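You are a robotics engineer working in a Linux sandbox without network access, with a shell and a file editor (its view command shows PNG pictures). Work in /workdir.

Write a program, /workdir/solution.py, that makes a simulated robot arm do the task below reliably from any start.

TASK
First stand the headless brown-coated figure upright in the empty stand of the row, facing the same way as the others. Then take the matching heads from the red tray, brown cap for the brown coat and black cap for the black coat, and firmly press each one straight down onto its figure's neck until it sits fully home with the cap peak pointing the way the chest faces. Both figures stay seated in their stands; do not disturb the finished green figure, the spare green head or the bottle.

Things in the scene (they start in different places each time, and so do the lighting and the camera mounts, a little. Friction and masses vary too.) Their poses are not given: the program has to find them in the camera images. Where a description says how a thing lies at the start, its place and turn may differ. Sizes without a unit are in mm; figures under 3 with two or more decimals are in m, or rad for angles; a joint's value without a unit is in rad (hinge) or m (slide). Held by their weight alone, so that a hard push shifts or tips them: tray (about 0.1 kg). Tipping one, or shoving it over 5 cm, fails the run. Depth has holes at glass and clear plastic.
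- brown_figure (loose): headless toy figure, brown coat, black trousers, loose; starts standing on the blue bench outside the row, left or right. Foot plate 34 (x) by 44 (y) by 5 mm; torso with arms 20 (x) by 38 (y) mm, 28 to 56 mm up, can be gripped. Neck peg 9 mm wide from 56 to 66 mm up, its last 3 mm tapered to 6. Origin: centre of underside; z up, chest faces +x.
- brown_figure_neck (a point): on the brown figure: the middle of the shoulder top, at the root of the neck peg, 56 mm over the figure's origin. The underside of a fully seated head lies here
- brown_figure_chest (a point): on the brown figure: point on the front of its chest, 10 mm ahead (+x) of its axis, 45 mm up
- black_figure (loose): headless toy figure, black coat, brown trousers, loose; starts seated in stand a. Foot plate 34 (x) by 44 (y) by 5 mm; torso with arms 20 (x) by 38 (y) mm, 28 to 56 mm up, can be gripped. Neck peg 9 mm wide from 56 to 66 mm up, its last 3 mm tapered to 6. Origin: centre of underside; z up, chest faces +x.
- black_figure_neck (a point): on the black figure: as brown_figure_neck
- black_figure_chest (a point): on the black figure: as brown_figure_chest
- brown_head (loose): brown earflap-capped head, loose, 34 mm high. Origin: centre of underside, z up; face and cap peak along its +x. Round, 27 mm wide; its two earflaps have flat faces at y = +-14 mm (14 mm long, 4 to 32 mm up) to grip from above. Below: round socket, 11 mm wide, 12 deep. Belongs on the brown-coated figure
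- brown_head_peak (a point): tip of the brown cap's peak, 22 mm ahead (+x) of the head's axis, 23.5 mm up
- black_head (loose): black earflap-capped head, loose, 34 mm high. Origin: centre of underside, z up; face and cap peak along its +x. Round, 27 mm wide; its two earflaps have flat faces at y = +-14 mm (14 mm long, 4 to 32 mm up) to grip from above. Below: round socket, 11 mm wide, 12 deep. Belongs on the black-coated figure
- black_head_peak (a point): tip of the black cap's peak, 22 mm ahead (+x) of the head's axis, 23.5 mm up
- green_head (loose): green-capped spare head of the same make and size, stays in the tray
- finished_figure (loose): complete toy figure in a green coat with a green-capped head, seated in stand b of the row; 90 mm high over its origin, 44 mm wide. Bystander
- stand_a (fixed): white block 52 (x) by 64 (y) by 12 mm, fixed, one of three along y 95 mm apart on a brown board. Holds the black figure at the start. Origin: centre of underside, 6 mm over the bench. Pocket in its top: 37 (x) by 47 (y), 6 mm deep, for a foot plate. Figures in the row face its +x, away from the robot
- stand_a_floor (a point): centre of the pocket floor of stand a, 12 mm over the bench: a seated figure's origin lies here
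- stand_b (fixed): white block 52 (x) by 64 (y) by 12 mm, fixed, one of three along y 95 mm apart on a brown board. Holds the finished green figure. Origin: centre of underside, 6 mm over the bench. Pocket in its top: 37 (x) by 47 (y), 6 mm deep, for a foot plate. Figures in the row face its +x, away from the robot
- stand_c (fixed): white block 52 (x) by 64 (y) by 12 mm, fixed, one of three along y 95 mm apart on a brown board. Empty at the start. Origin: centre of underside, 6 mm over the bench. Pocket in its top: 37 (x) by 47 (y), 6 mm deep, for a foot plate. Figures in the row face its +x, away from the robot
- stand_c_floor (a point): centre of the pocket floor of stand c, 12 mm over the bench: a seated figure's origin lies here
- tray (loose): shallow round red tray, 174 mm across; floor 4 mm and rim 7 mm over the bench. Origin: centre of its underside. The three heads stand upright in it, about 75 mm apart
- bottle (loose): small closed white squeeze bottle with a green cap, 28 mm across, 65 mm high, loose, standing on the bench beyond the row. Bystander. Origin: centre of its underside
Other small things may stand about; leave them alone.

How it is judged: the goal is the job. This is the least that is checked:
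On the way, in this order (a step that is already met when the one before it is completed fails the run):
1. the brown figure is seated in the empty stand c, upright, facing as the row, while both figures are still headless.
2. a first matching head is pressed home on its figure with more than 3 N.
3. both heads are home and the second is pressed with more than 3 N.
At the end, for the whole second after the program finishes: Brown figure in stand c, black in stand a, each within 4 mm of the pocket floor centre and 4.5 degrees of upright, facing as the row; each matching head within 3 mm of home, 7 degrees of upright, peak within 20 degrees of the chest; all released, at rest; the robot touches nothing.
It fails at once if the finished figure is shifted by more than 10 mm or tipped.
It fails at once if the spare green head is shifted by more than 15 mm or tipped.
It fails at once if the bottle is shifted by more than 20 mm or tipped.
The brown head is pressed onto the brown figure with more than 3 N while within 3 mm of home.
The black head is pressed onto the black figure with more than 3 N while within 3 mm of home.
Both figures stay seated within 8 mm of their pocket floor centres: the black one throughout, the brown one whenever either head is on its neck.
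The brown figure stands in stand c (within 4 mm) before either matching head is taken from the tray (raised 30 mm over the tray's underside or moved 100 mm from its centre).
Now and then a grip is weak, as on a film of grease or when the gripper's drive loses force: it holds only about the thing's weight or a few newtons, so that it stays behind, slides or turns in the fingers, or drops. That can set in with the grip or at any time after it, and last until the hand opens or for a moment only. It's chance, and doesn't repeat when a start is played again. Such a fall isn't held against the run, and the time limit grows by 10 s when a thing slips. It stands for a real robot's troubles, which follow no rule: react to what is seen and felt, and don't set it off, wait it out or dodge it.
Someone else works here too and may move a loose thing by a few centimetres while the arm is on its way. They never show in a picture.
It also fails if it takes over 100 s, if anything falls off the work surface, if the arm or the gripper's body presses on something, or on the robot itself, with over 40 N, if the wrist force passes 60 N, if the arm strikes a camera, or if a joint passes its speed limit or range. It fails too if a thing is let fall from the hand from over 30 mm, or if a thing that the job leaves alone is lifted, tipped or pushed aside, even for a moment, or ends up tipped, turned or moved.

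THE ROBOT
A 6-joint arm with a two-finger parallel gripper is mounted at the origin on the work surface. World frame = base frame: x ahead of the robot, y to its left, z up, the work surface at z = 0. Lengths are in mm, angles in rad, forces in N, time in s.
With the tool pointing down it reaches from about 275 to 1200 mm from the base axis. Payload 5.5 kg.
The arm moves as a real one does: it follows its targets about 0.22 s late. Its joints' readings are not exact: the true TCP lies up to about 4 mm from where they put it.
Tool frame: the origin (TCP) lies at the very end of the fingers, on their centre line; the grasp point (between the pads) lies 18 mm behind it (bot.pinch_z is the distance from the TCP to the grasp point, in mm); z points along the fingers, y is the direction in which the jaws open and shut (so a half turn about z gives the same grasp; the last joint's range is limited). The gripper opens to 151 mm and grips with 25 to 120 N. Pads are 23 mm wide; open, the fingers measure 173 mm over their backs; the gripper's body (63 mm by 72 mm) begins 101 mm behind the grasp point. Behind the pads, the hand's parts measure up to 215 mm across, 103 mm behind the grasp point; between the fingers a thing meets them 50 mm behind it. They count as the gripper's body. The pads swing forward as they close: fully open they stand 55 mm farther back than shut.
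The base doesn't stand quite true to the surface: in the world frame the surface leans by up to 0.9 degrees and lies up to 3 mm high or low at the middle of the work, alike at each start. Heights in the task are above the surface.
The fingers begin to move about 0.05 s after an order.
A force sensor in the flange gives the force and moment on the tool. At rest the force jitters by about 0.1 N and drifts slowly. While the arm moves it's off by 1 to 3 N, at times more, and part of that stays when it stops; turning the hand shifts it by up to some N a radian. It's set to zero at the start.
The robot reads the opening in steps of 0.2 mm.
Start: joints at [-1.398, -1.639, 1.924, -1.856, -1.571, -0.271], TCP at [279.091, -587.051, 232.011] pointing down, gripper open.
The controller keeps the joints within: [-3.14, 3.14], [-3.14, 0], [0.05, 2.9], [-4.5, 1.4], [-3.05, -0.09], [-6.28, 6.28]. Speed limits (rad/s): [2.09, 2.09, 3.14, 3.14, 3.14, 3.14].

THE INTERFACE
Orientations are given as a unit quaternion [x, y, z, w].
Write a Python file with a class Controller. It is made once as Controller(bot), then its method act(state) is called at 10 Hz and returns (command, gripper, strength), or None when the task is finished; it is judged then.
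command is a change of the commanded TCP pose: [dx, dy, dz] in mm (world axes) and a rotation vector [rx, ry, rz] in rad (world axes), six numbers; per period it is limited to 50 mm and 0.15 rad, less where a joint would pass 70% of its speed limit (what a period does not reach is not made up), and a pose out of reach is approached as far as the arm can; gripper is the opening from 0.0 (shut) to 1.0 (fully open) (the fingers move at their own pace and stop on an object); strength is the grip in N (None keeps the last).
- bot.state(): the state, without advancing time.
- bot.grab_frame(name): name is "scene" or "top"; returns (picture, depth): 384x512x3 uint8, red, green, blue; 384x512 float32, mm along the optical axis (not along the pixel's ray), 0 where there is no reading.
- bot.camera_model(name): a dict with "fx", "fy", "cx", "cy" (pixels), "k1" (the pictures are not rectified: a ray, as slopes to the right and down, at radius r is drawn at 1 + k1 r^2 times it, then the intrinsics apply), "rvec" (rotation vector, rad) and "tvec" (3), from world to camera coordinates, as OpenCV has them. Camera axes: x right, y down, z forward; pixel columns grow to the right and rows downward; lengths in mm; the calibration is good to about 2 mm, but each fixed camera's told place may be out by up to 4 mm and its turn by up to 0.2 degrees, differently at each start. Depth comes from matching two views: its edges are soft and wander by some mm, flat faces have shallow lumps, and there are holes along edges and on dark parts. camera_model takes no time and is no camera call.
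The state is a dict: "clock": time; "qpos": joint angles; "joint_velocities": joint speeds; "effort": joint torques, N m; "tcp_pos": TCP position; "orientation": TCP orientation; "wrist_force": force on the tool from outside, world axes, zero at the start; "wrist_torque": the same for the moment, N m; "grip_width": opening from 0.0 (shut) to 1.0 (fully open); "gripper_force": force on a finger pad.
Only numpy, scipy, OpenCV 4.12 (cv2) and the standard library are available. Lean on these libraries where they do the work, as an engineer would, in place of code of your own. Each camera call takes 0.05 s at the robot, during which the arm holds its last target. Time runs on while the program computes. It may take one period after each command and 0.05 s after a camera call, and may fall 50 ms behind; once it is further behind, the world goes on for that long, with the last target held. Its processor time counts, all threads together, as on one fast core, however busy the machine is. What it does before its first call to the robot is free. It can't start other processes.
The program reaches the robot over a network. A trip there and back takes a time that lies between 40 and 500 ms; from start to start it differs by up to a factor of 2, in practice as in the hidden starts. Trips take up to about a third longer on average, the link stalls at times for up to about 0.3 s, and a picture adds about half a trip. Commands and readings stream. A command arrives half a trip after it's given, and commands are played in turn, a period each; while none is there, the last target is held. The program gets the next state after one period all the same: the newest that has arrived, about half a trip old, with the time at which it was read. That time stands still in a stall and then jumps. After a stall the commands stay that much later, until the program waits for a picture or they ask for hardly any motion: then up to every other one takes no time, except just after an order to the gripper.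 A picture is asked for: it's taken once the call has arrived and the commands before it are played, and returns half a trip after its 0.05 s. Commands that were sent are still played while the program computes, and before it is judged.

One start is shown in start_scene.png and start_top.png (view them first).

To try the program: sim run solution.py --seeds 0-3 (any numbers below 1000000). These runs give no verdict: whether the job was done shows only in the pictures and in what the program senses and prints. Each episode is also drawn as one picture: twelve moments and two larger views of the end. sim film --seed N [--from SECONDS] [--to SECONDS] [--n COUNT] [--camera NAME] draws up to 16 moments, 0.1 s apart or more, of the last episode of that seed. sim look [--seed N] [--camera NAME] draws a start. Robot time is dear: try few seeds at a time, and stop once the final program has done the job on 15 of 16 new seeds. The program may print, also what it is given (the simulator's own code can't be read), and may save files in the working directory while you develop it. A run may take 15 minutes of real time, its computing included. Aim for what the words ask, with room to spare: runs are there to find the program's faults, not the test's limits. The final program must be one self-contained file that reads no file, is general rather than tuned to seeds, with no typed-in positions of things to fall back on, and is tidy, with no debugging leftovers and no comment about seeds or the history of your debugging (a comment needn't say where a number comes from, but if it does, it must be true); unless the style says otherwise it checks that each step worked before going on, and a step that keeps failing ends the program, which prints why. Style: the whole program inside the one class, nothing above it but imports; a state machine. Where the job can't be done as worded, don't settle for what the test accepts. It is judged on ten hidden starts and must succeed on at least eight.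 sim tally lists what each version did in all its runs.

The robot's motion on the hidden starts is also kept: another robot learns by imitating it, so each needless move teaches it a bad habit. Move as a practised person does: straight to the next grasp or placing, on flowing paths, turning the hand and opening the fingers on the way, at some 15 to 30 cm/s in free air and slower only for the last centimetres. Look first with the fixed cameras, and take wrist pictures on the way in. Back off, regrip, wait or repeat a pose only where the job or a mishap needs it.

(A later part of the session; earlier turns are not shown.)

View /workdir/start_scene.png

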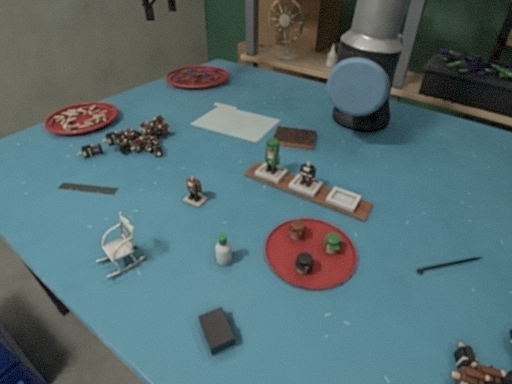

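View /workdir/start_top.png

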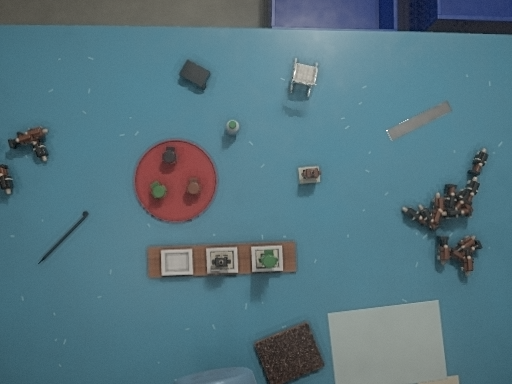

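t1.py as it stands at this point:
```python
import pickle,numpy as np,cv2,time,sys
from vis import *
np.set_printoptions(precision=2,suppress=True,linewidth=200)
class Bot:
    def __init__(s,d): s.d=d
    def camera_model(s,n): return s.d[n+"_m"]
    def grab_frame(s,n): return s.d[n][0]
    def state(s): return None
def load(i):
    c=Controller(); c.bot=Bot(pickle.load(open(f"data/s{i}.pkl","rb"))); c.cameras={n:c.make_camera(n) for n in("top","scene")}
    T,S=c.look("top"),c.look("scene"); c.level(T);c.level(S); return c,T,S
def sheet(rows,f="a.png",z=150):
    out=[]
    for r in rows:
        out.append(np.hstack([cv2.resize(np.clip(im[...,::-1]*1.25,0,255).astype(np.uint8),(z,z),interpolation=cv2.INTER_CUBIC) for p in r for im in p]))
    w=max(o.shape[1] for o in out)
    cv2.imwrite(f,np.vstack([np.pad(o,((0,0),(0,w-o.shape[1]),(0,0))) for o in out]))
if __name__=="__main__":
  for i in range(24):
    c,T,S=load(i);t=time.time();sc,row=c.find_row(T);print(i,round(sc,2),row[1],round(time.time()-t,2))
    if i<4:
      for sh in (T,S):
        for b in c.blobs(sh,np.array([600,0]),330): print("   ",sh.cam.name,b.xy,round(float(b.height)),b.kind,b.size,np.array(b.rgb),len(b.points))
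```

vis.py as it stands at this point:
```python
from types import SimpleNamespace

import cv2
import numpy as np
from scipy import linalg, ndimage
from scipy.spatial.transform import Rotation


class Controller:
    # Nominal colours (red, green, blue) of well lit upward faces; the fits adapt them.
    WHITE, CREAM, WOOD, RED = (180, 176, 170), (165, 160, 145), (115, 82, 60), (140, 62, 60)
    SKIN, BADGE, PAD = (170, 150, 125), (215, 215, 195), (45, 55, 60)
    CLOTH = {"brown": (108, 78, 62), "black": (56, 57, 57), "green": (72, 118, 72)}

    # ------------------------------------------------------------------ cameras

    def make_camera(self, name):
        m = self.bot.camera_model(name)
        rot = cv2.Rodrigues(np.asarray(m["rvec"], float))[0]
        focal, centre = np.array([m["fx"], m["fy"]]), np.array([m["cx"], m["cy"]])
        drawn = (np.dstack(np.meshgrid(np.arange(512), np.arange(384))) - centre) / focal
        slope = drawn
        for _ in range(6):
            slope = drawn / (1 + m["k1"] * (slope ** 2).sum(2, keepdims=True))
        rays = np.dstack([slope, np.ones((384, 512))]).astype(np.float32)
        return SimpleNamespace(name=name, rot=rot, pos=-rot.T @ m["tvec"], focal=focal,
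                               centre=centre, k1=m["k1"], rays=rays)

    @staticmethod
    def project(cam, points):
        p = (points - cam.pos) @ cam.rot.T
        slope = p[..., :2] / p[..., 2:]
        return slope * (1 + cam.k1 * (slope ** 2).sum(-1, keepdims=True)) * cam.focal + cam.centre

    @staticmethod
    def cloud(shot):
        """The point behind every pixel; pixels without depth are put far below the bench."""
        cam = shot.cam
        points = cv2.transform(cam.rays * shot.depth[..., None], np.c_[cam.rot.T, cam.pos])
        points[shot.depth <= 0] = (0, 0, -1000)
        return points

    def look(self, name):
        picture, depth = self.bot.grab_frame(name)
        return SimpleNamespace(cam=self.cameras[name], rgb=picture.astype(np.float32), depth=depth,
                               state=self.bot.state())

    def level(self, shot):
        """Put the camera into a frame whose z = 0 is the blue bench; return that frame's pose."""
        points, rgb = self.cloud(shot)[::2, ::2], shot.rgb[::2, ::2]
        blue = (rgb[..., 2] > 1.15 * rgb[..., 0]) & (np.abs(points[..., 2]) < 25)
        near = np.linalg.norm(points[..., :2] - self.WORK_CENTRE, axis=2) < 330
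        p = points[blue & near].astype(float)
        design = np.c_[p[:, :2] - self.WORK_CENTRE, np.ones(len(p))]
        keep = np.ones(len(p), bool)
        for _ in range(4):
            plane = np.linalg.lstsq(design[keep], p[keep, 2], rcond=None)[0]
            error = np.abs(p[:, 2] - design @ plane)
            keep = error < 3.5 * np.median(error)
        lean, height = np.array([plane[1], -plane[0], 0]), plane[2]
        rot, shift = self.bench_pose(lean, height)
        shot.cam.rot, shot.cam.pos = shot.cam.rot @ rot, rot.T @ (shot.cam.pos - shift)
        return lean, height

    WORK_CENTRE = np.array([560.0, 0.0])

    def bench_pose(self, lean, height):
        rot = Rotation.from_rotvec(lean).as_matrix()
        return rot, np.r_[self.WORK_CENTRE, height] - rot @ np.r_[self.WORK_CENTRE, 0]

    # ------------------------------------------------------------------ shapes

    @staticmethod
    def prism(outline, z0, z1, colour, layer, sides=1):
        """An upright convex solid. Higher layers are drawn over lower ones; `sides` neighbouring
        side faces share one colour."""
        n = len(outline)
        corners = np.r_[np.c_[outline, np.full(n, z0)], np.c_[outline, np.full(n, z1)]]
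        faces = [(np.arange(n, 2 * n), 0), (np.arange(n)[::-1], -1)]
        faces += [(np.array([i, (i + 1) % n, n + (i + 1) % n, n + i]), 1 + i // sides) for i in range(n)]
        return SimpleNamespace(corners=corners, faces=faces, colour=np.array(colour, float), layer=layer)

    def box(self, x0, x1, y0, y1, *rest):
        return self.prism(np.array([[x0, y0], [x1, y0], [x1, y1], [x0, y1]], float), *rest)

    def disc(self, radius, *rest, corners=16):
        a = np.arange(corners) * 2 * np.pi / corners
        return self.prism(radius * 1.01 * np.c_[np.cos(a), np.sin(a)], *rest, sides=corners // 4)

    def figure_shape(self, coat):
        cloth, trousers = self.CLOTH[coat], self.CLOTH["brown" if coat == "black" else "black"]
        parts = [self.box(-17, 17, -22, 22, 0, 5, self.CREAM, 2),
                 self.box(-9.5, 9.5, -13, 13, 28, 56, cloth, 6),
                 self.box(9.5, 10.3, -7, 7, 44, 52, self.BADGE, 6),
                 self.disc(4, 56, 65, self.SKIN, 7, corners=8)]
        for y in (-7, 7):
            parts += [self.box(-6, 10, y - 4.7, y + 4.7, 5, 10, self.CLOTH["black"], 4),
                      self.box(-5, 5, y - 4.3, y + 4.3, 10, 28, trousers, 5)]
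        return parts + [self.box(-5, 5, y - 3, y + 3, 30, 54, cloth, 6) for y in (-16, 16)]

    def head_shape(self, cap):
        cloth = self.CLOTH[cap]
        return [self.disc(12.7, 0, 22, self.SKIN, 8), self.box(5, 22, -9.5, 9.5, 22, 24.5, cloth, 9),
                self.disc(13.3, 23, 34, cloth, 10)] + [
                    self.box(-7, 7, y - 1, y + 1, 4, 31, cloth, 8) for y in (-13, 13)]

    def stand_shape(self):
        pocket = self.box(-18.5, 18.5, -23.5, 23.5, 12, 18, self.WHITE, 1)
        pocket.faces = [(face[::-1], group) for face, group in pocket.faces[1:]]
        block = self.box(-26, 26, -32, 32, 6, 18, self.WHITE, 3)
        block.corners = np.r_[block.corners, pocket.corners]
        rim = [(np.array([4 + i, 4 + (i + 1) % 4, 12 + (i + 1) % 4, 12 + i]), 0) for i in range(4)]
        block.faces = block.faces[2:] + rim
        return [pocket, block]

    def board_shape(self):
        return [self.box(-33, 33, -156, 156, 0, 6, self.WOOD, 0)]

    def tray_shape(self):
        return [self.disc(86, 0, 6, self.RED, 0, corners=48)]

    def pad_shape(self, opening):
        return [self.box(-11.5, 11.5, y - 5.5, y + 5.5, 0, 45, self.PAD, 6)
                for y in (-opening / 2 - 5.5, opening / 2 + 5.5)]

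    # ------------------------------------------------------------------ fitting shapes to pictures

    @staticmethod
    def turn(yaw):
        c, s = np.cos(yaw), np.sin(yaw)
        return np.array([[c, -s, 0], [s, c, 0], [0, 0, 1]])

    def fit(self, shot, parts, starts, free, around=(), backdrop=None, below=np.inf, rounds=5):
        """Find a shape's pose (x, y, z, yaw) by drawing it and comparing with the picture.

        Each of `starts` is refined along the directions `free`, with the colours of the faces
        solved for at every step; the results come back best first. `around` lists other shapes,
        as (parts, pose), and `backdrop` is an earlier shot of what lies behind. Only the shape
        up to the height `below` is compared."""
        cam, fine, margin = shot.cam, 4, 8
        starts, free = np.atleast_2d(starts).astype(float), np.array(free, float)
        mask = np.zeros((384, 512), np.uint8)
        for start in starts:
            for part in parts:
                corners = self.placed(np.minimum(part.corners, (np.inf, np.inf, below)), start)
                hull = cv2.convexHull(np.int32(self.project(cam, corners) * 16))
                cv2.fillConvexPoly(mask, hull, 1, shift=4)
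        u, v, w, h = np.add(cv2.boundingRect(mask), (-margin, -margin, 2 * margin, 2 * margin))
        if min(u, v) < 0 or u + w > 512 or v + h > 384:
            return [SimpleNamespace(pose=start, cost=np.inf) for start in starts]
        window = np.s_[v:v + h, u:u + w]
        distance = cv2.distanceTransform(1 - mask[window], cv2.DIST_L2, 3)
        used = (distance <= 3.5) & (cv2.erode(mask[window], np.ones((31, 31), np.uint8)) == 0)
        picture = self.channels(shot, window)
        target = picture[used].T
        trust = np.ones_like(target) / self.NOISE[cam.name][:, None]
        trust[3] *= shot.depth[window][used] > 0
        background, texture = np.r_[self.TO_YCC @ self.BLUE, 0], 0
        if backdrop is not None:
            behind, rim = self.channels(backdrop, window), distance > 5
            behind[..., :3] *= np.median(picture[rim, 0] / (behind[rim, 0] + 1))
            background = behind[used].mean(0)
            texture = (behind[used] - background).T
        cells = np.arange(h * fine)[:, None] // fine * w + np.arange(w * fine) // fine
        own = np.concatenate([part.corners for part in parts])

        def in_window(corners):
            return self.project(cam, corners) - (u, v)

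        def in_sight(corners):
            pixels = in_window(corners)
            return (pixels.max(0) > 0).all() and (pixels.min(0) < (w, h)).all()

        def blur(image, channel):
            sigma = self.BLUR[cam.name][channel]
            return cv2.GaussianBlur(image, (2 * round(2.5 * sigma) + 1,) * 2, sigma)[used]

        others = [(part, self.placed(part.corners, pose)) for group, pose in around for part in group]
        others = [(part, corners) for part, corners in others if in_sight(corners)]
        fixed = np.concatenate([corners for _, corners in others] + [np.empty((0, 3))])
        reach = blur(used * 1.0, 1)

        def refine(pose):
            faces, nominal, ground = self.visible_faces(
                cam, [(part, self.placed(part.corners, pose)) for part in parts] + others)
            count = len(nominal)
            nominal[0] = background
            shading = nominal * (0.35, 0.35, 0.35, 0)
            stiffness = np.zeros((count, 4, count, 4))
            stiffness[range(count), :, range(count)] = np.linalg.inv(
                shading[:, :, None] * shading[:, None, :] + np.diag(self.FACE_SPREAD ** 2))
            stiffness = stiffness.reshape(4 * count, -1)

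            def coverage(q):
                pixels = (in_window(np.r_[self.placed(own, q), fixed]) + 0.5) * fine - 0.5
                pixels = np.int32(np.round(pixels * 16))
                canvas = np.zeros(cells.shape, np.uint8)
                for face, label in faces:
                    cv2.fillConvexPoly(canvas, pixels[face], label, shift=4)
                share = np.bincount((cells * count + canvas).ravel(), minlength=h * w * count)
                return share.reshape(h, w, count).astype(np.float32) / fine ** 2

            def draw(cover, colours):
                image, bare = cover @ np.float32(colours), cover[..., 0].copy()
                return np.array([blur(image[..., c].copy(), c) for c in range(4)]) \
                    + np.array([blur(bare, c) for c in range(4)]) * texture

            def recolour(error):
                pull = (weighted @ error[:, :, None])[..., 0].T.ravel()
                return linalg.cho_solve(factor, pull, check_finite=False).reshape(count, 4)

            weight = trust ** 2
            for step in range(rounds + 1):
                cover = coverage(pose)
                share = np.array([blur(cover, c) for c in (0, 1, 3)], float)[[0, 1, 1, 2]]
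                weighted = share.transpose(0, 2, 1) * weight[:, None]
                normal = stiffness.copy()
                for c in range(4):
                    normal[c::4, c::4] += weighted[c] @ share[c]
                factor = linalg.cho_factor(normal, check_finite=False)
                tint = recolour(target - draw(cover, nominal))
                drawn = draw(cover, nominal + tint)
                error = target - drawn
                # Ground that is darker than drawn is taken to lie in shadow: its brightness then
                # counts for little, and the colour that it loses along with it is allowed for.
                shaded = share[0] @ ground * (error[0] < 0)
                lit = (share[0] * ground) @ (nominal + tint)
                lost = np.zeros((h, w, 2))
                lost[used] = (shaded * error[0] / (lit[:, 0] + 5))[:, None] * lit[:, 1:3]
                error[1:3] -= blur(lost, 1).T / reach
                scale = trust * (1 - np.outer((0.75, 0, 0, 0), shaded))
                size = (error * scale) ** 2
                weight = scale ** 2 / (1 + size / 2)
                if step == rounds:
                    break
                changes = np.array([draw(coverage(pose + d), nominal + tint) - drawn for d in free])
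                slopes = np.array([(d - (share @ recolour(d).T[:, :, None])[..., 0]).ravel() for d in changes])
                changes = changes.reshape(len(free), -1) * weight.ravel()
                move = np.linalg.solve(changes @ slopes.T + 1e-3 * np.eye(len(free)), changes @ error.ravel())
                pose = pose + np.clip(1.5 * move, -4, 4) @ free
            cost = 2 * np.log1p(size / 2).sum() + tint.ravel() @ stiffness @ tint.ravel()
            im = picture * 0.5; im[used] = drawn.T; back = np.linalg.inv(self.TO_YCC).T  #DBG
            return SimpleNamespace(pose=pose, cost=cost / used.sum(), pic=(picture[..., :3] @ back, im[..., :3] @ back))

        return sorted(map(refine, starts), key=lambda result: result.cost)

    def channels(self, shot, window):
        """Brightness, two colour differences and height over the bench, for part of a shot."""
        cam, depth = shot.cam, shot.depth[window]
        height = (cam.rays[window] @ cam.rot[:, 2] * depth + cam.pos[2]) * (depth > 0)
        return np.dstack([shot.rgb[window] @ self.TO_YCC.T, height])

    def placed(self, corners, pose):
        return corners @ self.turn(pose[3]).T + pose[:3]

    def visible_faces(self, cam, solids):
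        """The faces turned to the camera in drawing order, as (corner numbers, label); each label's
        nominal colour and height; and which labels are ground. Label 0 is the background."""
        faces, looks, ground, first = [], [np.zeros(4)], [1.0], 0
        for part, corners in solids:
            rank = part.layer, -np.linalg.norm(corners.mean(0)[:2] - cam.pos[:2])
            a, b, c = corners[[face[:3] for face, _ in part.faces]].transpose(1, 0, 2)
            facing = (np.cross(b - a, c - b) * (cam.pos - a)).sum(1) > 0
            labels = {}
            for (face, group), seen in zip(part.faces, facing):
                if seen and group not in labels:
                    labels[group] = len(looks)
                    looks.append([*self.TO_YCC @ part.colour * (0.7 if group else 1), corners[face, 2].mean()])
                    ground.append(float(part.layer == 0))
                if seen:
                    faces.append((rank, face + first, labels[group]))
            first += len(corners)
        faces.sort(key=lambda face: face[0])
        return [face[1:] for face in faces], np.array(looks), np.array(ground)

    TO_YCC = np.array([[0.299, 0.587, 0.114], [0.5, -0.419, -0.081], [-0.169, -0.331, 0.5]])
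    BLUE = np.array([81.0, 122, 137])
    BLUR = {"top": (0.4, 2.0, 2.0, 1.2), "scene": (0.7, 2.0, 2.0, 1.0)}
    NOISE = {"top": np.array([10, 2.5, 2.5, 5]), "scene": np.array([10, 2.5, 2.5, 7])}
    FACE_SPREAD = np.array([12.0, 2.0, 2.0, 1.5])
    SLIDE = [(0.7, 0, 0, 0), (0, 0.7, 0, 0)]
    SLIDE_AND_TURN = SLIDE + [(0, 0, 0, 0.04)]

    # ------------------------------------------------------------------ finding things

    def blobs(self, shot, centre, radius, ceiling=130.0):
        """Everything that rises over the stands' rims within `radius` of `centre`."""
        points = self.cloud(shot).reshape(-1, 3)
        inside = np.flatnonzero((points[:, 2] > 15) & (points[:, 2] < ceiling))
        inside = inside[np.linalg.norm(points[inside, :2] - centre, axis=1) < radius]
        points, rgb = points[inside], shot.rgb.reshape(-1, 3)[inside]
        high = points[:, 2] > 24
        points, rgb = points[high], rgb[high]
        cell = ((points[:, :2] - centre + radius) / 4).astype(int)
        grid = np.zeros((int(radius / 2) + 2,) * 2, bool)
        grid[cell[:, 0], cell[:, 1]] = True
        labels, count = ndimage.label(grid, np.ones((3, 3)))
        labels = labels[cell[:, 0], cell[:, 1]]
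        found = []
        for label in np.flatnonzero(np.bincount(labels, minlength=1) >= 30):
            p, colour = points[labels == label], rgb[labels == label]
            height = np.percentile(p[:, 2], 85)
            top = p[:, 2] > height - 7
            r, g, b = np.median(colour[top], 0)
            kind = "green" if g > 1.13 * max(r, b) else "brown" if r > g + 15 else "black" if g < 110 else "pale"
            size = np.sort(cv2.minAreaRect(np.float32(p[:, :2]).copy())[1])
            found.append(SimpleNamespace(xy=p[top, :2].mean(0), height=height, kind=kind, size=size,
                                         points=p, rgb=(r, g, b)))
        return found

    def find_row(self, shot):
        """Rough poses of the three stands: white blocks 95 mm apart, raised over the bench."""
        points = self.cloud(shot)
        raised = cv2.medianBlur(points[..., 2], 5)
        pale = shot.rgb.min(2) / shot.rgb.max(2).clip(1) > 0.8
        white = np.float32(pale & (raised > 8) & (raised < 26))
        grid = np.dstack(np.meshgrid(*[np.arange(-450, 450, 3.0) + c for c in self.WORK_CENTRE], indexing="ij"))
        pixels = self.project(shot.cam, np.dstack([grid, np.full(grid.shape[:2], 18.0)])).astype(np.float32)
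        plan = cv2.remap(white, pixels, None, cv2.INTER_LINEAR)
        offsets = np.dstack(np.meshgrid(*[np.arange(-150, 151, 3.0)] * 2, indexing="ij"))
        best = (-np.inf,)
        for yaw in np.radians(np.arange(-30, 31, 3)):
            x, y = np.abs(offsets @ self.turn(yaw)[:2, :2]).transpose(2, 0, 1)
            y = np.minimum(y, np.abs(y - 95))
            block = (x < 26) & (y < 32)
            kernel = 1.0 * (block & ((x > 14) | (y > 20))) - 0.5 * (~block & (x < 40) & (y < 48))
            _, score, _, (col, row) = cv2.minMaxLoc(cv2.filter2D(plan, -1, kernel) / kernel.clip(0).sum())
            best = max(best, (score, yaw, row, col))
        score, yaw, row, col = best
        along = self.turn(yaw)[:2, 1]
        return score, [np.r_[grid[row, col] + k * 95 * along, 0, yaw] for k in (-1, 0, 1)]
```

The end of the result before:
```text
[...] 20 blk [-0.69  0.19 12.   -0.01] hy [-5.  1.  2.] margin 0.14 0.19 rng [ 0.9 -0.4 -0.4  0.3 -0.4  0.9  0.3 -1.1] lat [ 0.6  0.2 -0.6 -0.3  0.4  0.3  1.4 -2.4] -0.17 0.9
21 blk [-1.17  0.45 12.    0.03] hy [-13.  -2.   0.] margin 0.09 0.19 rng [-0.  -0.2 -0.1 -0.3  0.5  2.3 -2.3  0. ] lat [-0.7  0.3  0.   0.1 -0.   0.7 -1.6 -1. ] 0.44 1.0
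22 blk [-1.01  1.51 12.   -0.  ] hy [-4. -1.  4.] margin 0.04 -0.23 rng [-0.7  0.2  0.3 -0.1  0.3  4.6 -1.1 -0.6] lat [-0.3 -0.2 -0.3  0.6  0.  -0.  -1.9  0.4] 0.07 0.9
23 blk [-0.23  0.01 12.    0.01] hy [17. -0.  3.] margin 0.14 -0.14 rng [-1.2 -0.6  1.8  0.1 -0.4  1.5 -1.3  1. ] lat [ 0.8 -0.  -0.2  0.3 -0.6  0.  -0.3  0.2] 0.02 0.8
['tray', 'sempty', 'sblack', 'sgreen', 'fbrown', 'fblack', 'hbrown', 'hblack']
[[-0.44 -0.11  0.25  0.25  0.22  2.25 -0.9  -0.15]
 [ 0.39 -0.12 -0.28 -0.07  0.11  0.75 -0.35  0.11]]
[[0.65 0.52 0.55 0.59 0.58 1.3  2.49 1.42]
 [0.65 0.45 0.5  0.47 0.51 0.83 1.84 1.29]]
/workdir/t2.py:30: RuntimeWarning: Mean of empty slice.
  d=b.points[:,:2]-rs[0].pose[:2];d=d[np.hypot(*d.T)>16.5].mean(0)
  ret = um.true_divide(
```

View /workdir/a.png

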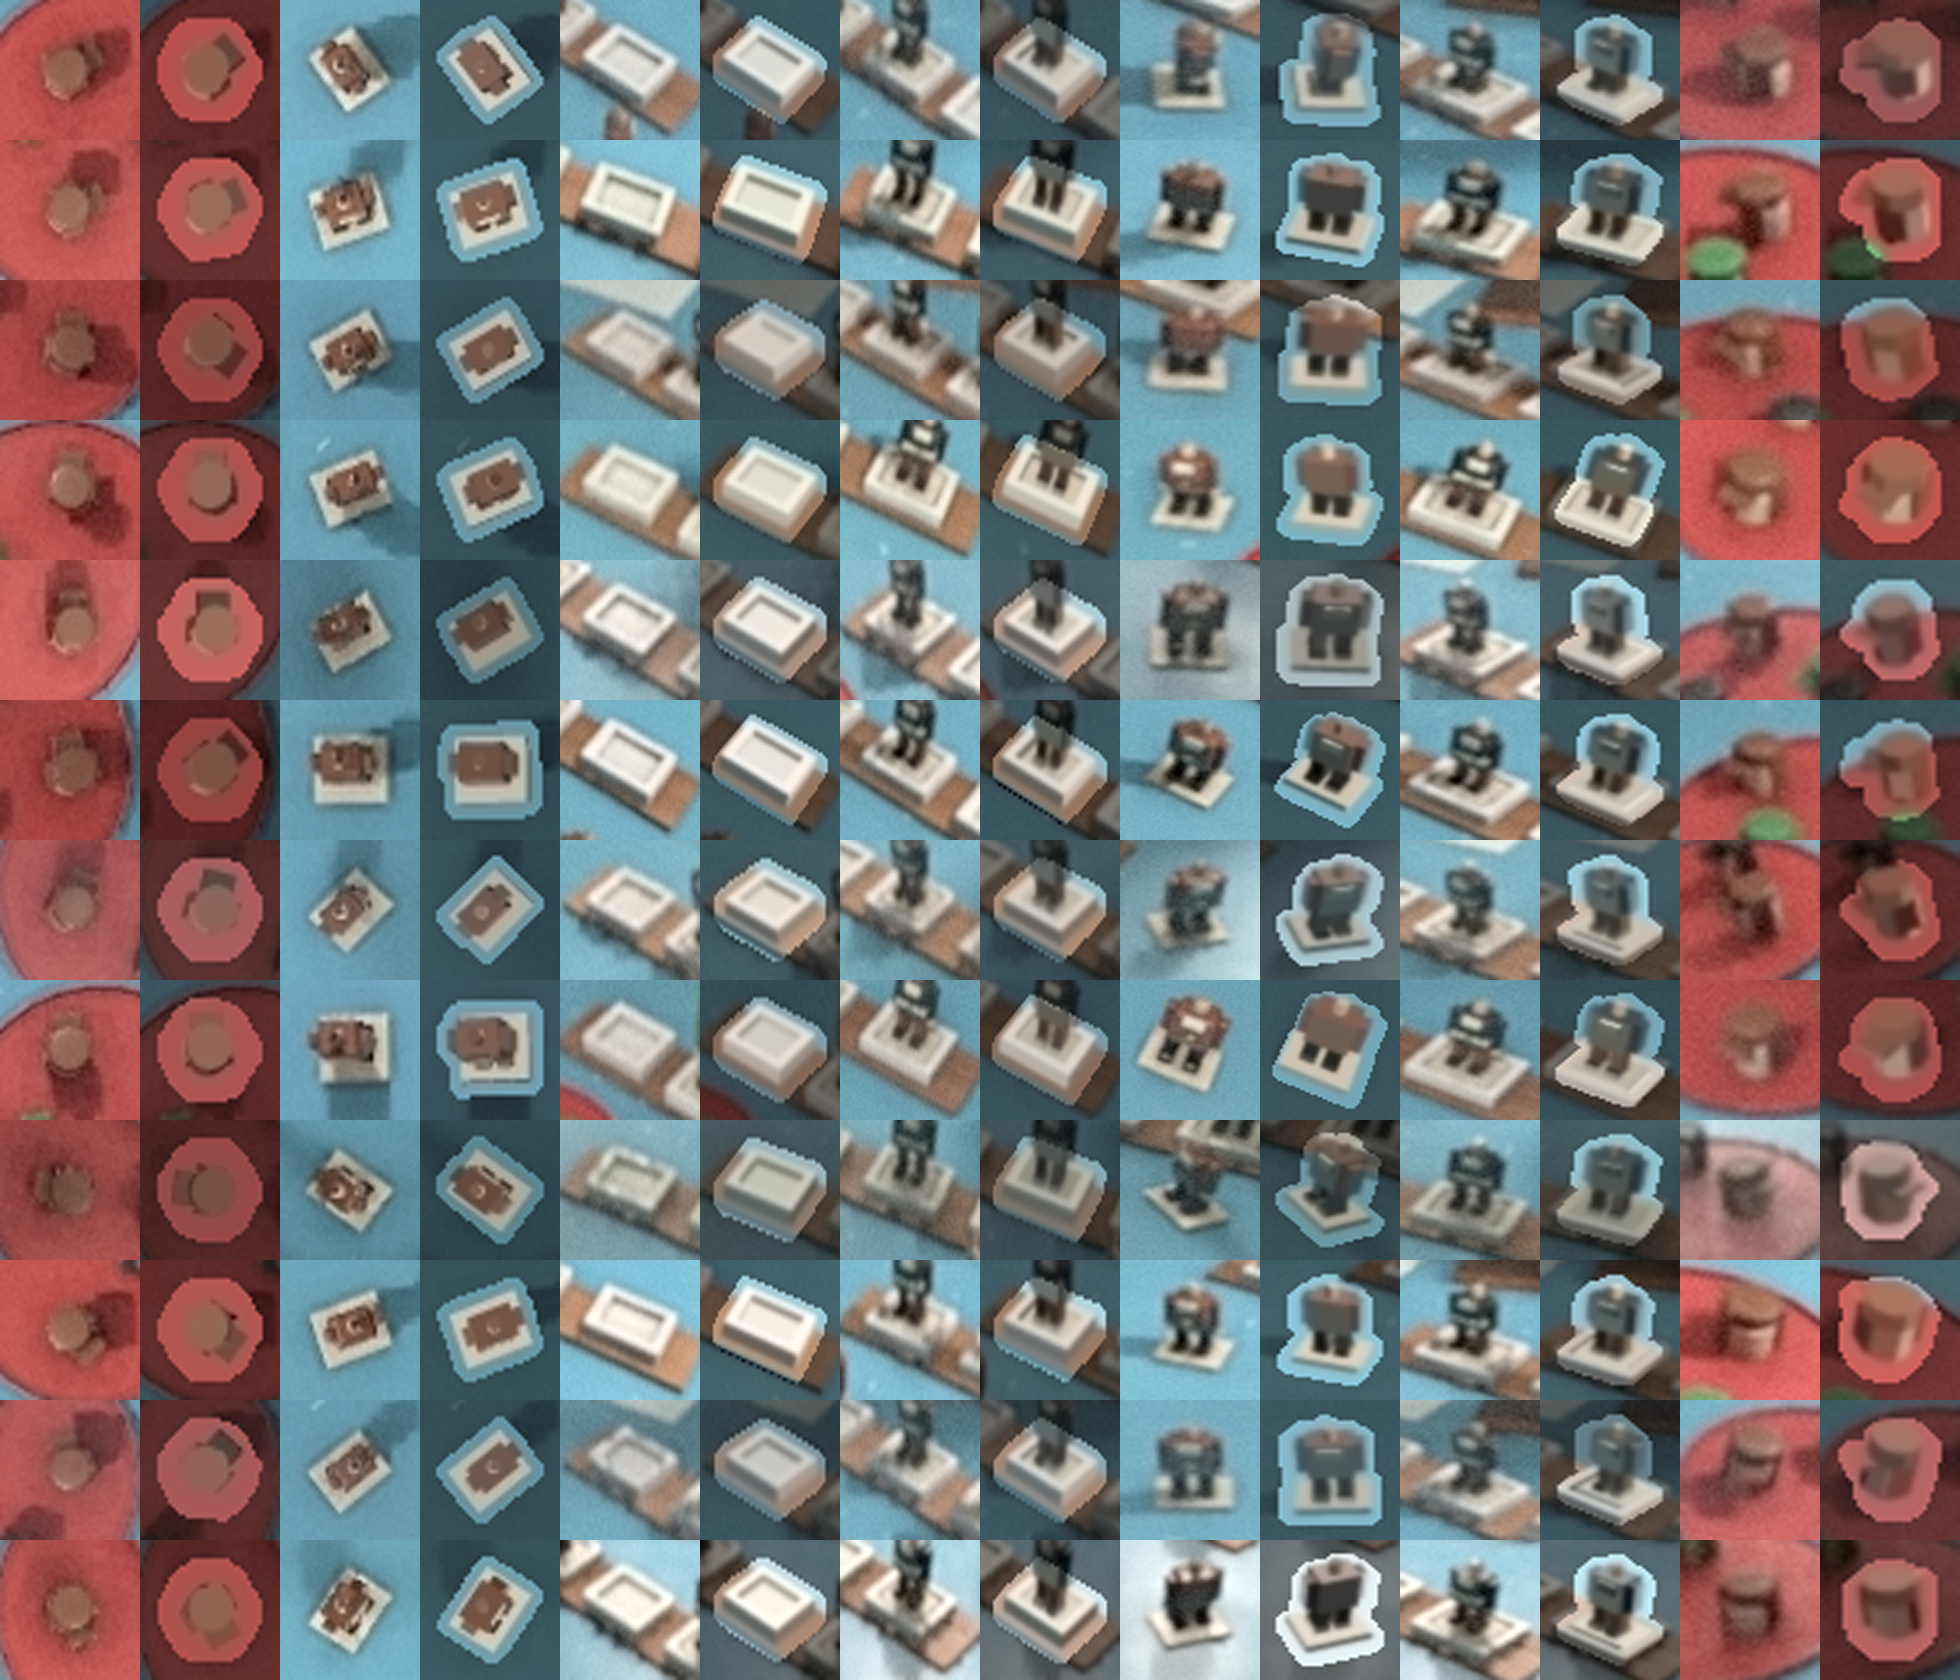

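```bash
cd /workdir; python3 - <<'E'
s=open("vis.py").read()
s=s.replace("below=np.inf, rounds=5)","below=np.inf, rounds=5, heed=(1, 1, 1, 1))").replace("trust = np.ones_like(target) / self.NOISE[cam.name][:, None]","trust = np.ones_like(target) * (heed / self.NOISE[cam.name])[:, None]")
open("vis.py","w").write(s)
E
cat > t5.py <<'E'
from t1 import *
from scipy.spatial.transform import Rotation
def plan(c,sh,pose,z,ex,ey,res=.25):
    g=np.dstack(np.meshgrid(np.arange(-ex,ex+1e-6,res),np.arange(-ey,ey+1e-6,res),indexing="ij"));g=np.dstack([g,np.full(g.shape[:2],z)])
    im=cv2.remap(sh.rgb,c.project(sh.cam,c.placed(g,pose)).astype(np.float32),None,cv2.INTER_CUBIC)
    cv2.circle(im,(120,120),54,(255,255,0),1); return im
rows={k:[] for k in("brown","black")};figs=[];E=[]
for i in range(24):
    c,T,S=load(i)
    bt=c.blobs(T,np.array([600,0]),400);bs=c.blobs(S,np.array([600,0]),400)
    def near(bl,xy): return min(bl,key=lambda b:np.linalg.norm(b.xy-xy))
    small=[b for b in bt if b.size[1]<56 and 32<b.height<110 and b.kind!="pale"]
    o4=np.r_[np.median([near(bs,b.xy).xy-b.xy for b in small],0),0,0]
    hs=[b for b in small if 33<b.height<45 and abs(b.xy[1])<330 and b.size[1]<42]
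    ar=[(c.tray_shape(),np.r_[np.mean([b.xy for b in hs],0),0,0])];e=[]
    for b in sorted(hs,key=lambda b:b.kind)[:2]:
        fr=c.SLIDE+[(0,0,0,.1)]
        a=c.fit(T,c.head_shape(b.kind),[np.r_[b.xy,4,y] for y in np.arange(6)*np.pi/3],fr,ar,heed=(.01,.01,.01,1.5),rounds=4)[0].pose
        p=c.fit(T,c.head_shape(b.kind),a,fr,ar,heed=(1.5,.3,.3,1))[0].pose
        e+=[*(p-a)[:2],np.degrees(p[3]-a[3])]
        rows[b.kind].append(plan(c,T,p,34,30,30))
    E.append(e)
    b=[b for b in small if b.kind=="brown" and 50<b.height<70][0]
    ev=np.linalg.eigh(np.cov(b.points[:,:2].T))[1][:,0];yaw=np.arctan2(ev[1],ev[0]);F=c.figure_shape("brown")
    p=c.fit(T,F,np.r_[b.xy,0,yaw],c.SLIDE_AND_TURN,ar)[0].pose
    p=c.fit(T,F,p,c.SLIDE_AND_TURN,ar)[0].pose
    u=S.cam.pos[:2]-p[:2];az=np.arctan2(u[1],u[0])
    if np.cos(p[3]-az)<0:p[3]+=np.pi
    q=c.fit(S,F,p+o4,c.SLIDE,ar,rounds=8)[0].pose
    def lum(ys,zs,x=10):
        g=np.array([[x,y,z] for y in ys for z in zs],float);px=c.project(S.cam,c.placed(g,q))
        return ndimage.map_coordinates(S.rgb@c.TO_YCC[0],px[:,::-1].T,order=1).mean()
    bad=max(lum((-4,0,4),(z-1,z+1)) for z in (46,48,50));coat=lum((-7,0,7),(38,40))
    def marg(sh,p,**k):
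        rs=c.fit(sh,[x for j,x in enumerate(F) if j!=2 or sh is T],[p,p+[0,0,0,np.pi]],c.SLIDE,ar,rounds=3,**k);return (rs[1].cost-rs[0].cost)*(1 if abs(rs[0].pose[3]-p[3])<1 else -1)
    print(i,np.array(e).round(1),"view %3.0f badge %4.0f coat %4.0f  top %5.2f %5.2f scene %5.2f %5.2f"%(np.degrees(np.arccos(np.cos(p[3]-az))),bad-coat,coat,marg(T,p),marg(T,p,heed=(1,.01,.01,.01)),marg(S,q,below=20),marg(S,q,below=20,heed=(1,.01,.01,.01))))
    x,y=c.project(S.cam,q[:3]+[0,0,30]).astype(int);figs.append(S.rgb[y-22:y+22,x-22:x+22])
print(np.std(E,0))
sheet([[r[j:j+12]] for r in (rows["brown"],rows["black"],figs) for j in (0,12)],z=165)
E
export OMP_NUM_THREADS=1 OPENBLAS_NUM_THREADS=1; python3 t5.py
```

View /workdir/a.png

```text
0 [ 0.3 -0.9  2.  -0.4  0.2  2.8] view  79 badge   -1 coat   88  top -0.00  0.03 scene  0.03 -0.01
1 [ 0.1 -0.1  0.2  0.2 -0.1  1.3] view  11 badge    0 coat   50  top -0.21 -0.21 scene  0.13  0.06
2 [ 0.  -0.4  5.4  0.2 -0.3  1.1] view   4 badge    8 coat   69  top -0.06 -0.02 scene -0.12 -0.08
3 [ 0.4 -0.4 -0.1  1.   0.1 -0.7] view  18 badge   87 coat   79  top -0.02 -0.02 scene  0.21  0.10
4 [ 0.8  0.2 -1.1 -0.3  0.  -0.6] view   8 badge   28 coat   55  top  0.09  0.05 scene  0.19  0.14
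5 [ 1.1 -0.2 -0.6  0.  -0.1 -1.5] view  17 badge   50 coat   53  top  0.08  0.14 scene  0.34  0.19
6 [ 1.1 -0.6  2.3 -0.1  0.3 -0.7] view  28 badge   32 coat   64  top  0.10  0.06 scene  0.36  0.14
7 [ 0.8  0.4  1.2  0.7  0.1 -0.2] view   1 badge   71 coat   85  top -0.17 -0.16 scene  0.23  0.16
8 [ 0.9 -0.2  2.6  0.3 -0.   1.8] view  48 badge   62 coat   49  top  0.10  0.15 scene  0.22  0.08
9 [ 1.  -0.4  5.4 -0.2  0.1  3.7] view  20 badge   56 coat   64  top -0.05  0.03 scene  0.29  0.13
10 [ 1.2  0.7  4.1  0.2 -0.4  1.1] view   2 badge   24 coat   74  top  0.03  0.02 scene  0.19  0.05
11 [ 1.  -0.4  1.8  0.3  0.3  2. ] view  28 badge    0 coat   45  top -0.19 -0.16 scene -0.01  0.01
12 [-0.6  0.2 -1.8  0.4 -0.1  1.2] view  29 badge   49 coat   54  top  0.09  0.09 scene  0.23  0.11
13 [-0.2 -0.4  4.4  0.  -0.1 -1.2] view  84 badge   25 coat  110  top  0.00  0.02 scene  0.13  0.04
14 [ 0.2 -0.   1.8  0.5  0.1 -1.7] view  60 badge   -2 coat   98  top -0.22 -0.20 scene -0.47 -0.30
15 [-0.2  0.   4.   0.6  0.2  1.3] view  35 badge   62 coat   80  top  0.01  0.00 scene  0.22  0.02
16 [ 0.5  0.8  2.9  0.2 -0.   1.8] view  58 badge   23 coat   67  top  0.09  0.08 scene  0.51  0.33
17 [ 0.5  0.2 -3.4  0.1 -0.5  0.1] view  10 badge    5 coat   62  top -0.03 -0.08 scene -0.09 -0.08
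18 [ 0.7 -0.1  1.9 -0.1  0.1  2. ] view   5 badge    1 coat   51  top -0.20 -0.18 scene -0.00 -0.00
19 [ 0.1 -0.3  2.4  0.5  0.4  2.8] view  39 badge   10 coat   40  top -0.35 -0.27 scene  0.20  0.11
20 [1.3 0.6 8.8 0.  0.2 1. ] view  18 badge   36 coat   54  top  0.10  0.00 scene  0.20  0.11
21 [0.8 0.2 6.5 0.2 0.  3.6] view  80 badge    7 coat   79  top -0.06 -0.06 scene -0.33 -0.21
22 [ 0.2  0.2 -1.8  0.4 -0.2 -0.1] view  30 badge   72 coat   76  top -0.05  0.01 scene  0.23  0.08
23 [ 0.3  0.   2.   0.2 -0.   0.9] view  37 badge   60 coat   93  top -0.15 -0.10 scene  0.11 -0.01
[0.49 0.41 2.8  0.32 0.21 1.51]
```

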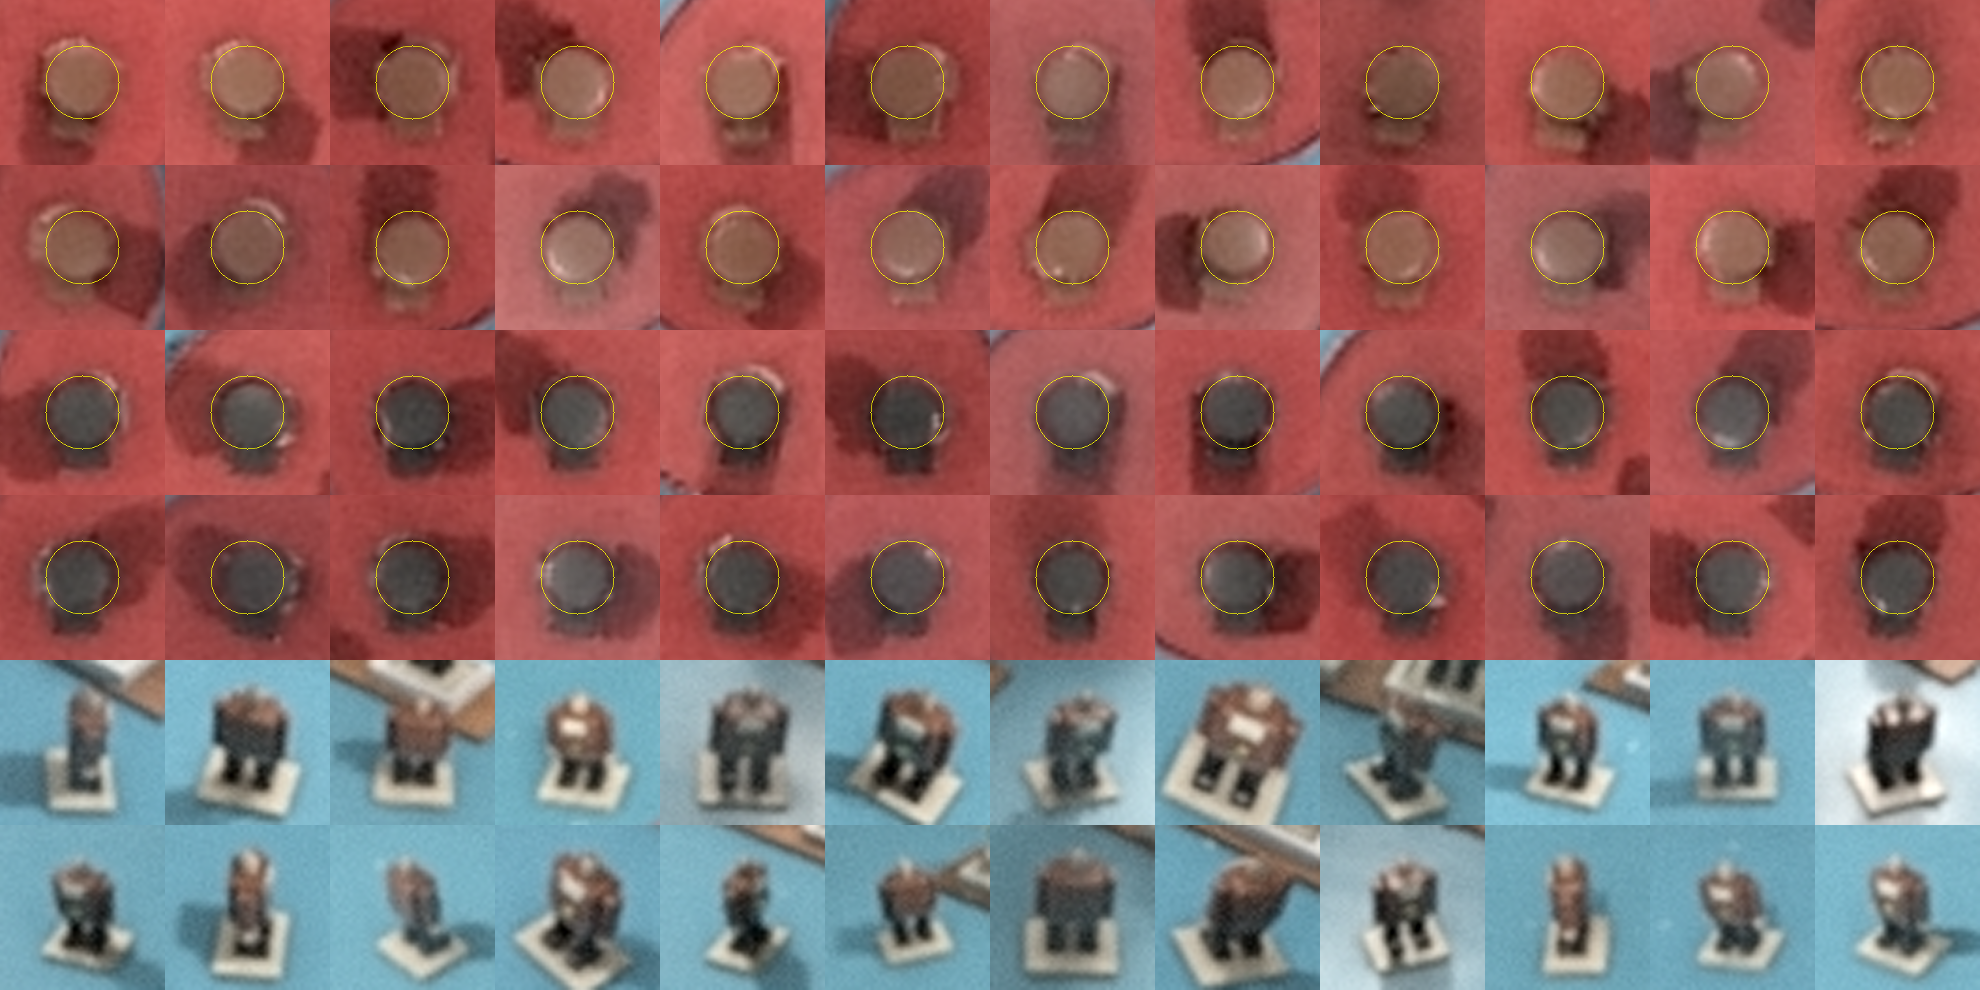

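```bash
cd /workdir; cat > t6.py <<'E'
from t1 import *
from multiprocessing import Pool
back={0,1,2,11,14,17,18,19,21}
def shape(c,P):
    cloth,tr=c.CLOTH["brown"],c.CLOTH["black"]
    parts=[c.box(-17,17,-22,22,0,5,c.CREAM,2),c.box(-P["tx"],P["tx"],-P["ty"],P["ty"],P["tz"],56,cloth,6),c.box(P["tx"],P["tx"]+P["bx"],-7,7,P["b0"],P["b1"],c.BADGE,6),c.disc(4,56,65,c.SKIN,7,corners=8)]
    for y in(-P["ly"],P["ly"]):
        parts+=[c.box(P["f0"],P["f1"],y-P["fw"],y+P["fw"],5,P["fh"],tr,4),c.box(-P["lx"],P["lx"],y-P["lw"],y+P["lw"],P["fh"],28,tr,5)]
    return parts+[c.box(-P["ax"],P["ax"],y-3,y+3,P["a0"],P["a1"],cloth,6) for y in(-16,16)]
P=dict(tx=9.5,ty=13,tz=28,bx=.8,b0=44,b1=52,ly=7,f0=-6,f1=10,fw=4.7,fh=10,lx=5,lw=4.3,ax=5,a0=30,a1=54)
D=[]
for i in range(24):
    c,T,S=load(i)
    bt=c.blobs(T,np.array([600,0]),400);bs=c.blobs(S,np.array([600,0]),400)
    def near(bl,xy): return min(bl,key=lambda b:np.linalg.norm(b.xy-xy))
    small=[b for b in bt if b.size[1]<56 and 32<b.height<110 and b.kind!="pale"]
    o4=np.r_[np.median([near(bs,b.xy).xy-b.xy for b in small],0),0,0]
    b=[b for b in small if b.kind=="brown" and 50<b.height<70][0]
    ev=np.linalg.eigh(np.cov(b.points[:,:2].T))[1][:,0];yaw=np.arctan2(ev[1],ev[0]);F=c.figure_shape("brown")
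    u=S.cam.pos[:2]-b.xy;az=np.arctan2(u[1],u[0])
    if (np.cos(yaw-az)<0)!=(i in back):yaw+=np.pi
    p=c.fit(T,F,np.r_[b.xy,0,yaw],c.SLIDE_AND_TURN,rounds=10)[0].pose
    q=c.fit(S,F,p+o4,c.SLIDE,rounds=8)[0].pose
    D.append((c,T,S,p,q,np.degrees(np.arccos(np.cos(p[3]-az)))))
def cost(P):
    t=0
    for c,T,S,p,q,_ in D:
        for sh,x in((T,p),(S,q)):
            r=c.fit(sh,shape(c,P),[x],c.SLIDE,rounds=0)[0]; t+=r.total
    return t
s=open("vis.py").read()
import vis
orig=Controller.fit
def tot(P):
    t=0
    for c,T,S,p,q,_ in D:
        env=c.box(-17,17,-22,22,0,66,c.CREAM,-1);env.faces=env.faces[1:2]
        for sh,x in((T,p),(S,q)): t+=c.fit(sh,[env]+shape(c,P),[x],c.SLIDE,rounds=0,heed=(1,.5,.5,.1))[0].cost
    return t
best=tot(P);print(best)
with Pool(4) as pool:
  for it in range(2):
    for k in P:
        C=[dict(P,**{k:P[k]+d}) for d in(-1.5,-.5,.5,1.5) if k!="bx" or P[k]+d>0];r=pool.map(tot,C)
        if min(r)<best: best=min(r);P=C[int(np.argmin(r))]
    print(best,P)
for i,(c,T,S,p,q,v) in enumerate(D):
    F=shape(c,P)
    def marg(sh,p,**k):
        rs=c.fit(sh,[x for j,x in enumerate(F) if j!=2 or sh is T],[p,p+[0,0,0,np.pi]],c.SLIDE,rounds=3,**k);return (rs[1].cost-rs[0].cost)*(1 if abs(rs[0].pose[3]-p[3])<1 else -1)
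    print(i,"view %3.0f top %5.2f %5.2f scene %5.2f %5.2f"%(v,marg(T,p),marg(T,p,heed=(1,.01,.01,.01)),marg(S,q,below=20),marg(S,q,below=20,heed=(1,.01,.01,.01))))
E
export OMP_NUM_THREADS=1 OPENBLAS_NUM_THREADS=1; python3 t6.py
```

```text
61.34590286036708
56.82343776116685 {'tx': 9.0, 'ty': 11.5, 'tz': 29.5, 'bx': 2.3, 'b0': 45.5, 'b1': 53.5, 'ly': 7.5, 'f0': -6.5, 'f1': 10.5, 'fw': 5.2, 'fh': 10.5, 'lx': 3.5, 'lw': 2.8, 'ax': 3.5, 'a0': 29.5, 'a1': 52.5}
56.50124711629289 {'tx': 9.0, 'ty': 11.5, 'tz': 30.0, 'bx': 1.7999999999999998, 'b0': 47.0, 'b1': 55.0, 'ly': 7.5, 'f0': -7.0, 'f1': 11.0, 'fw': 5.2, 'fh': 11.0, 'lx': 3.5, 'lw': 2.8, 'ax': 3.5, 'a0': 29.0, 'a1': 52.5}
0 view 101 top -0.02 -0.11 scene -0.06  0.00
1 view 169 top  0.12  0.17 scene -0.03 -0.05
2 view 176 top  0.25  0.15 scene  0.20  0.14
3 view  18 top -0.04 -0.05 scene  0.01 -0.11
4 view   9 top  0.24  0.08 scene  0.07  0.06
5 view  18 top  0.13  0.22 scene  0.20  0.14
6 view  27 top  0.25  0.13 scene  0.26  0.12
7 view   1 top -0.17 -0.12 scene  0.08 -0.09
8 view  48 top  0.17  0.19 scene  0.02 -0.06
9 view  20 top -0.07  0.10 scene  0.17  0.12
10 view   3 top  0.10  0.09 scene  0.05  0.03
11 view 152 top  0.17  0.15 scene  0.11  0.07
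12 view  29 top  0.19  0.21 scene  0.23  0.16
13 view  97 top  0.02  0.03 scene -0.02 -0.03
14 view 120 top  0.36  0.29 scene  0.72  0.44
15 view  35 top  0.00 -0.01 scene  0.15 -0.08
16 view  59 top  0.26  0.17 scene  0.50  0.34
17 view 169 top  0.17  0.15 scene  0.16  0.08
18 view 175 top  0.23  0.12 scene  0.07  0.04
19 view 142 top  0.37  0.23 scene -0.19 -0.04
20 view  18 top  0.34  0.08 scene  0.05  0.02
21 view 100 top  0.14  0.09 scene  0.43  0.33
22 view  30 top -0.25  0.02 scene  0.13 -0.01
23 view  37 top -0.31 -0.09 scene -0.09 -0.14
```

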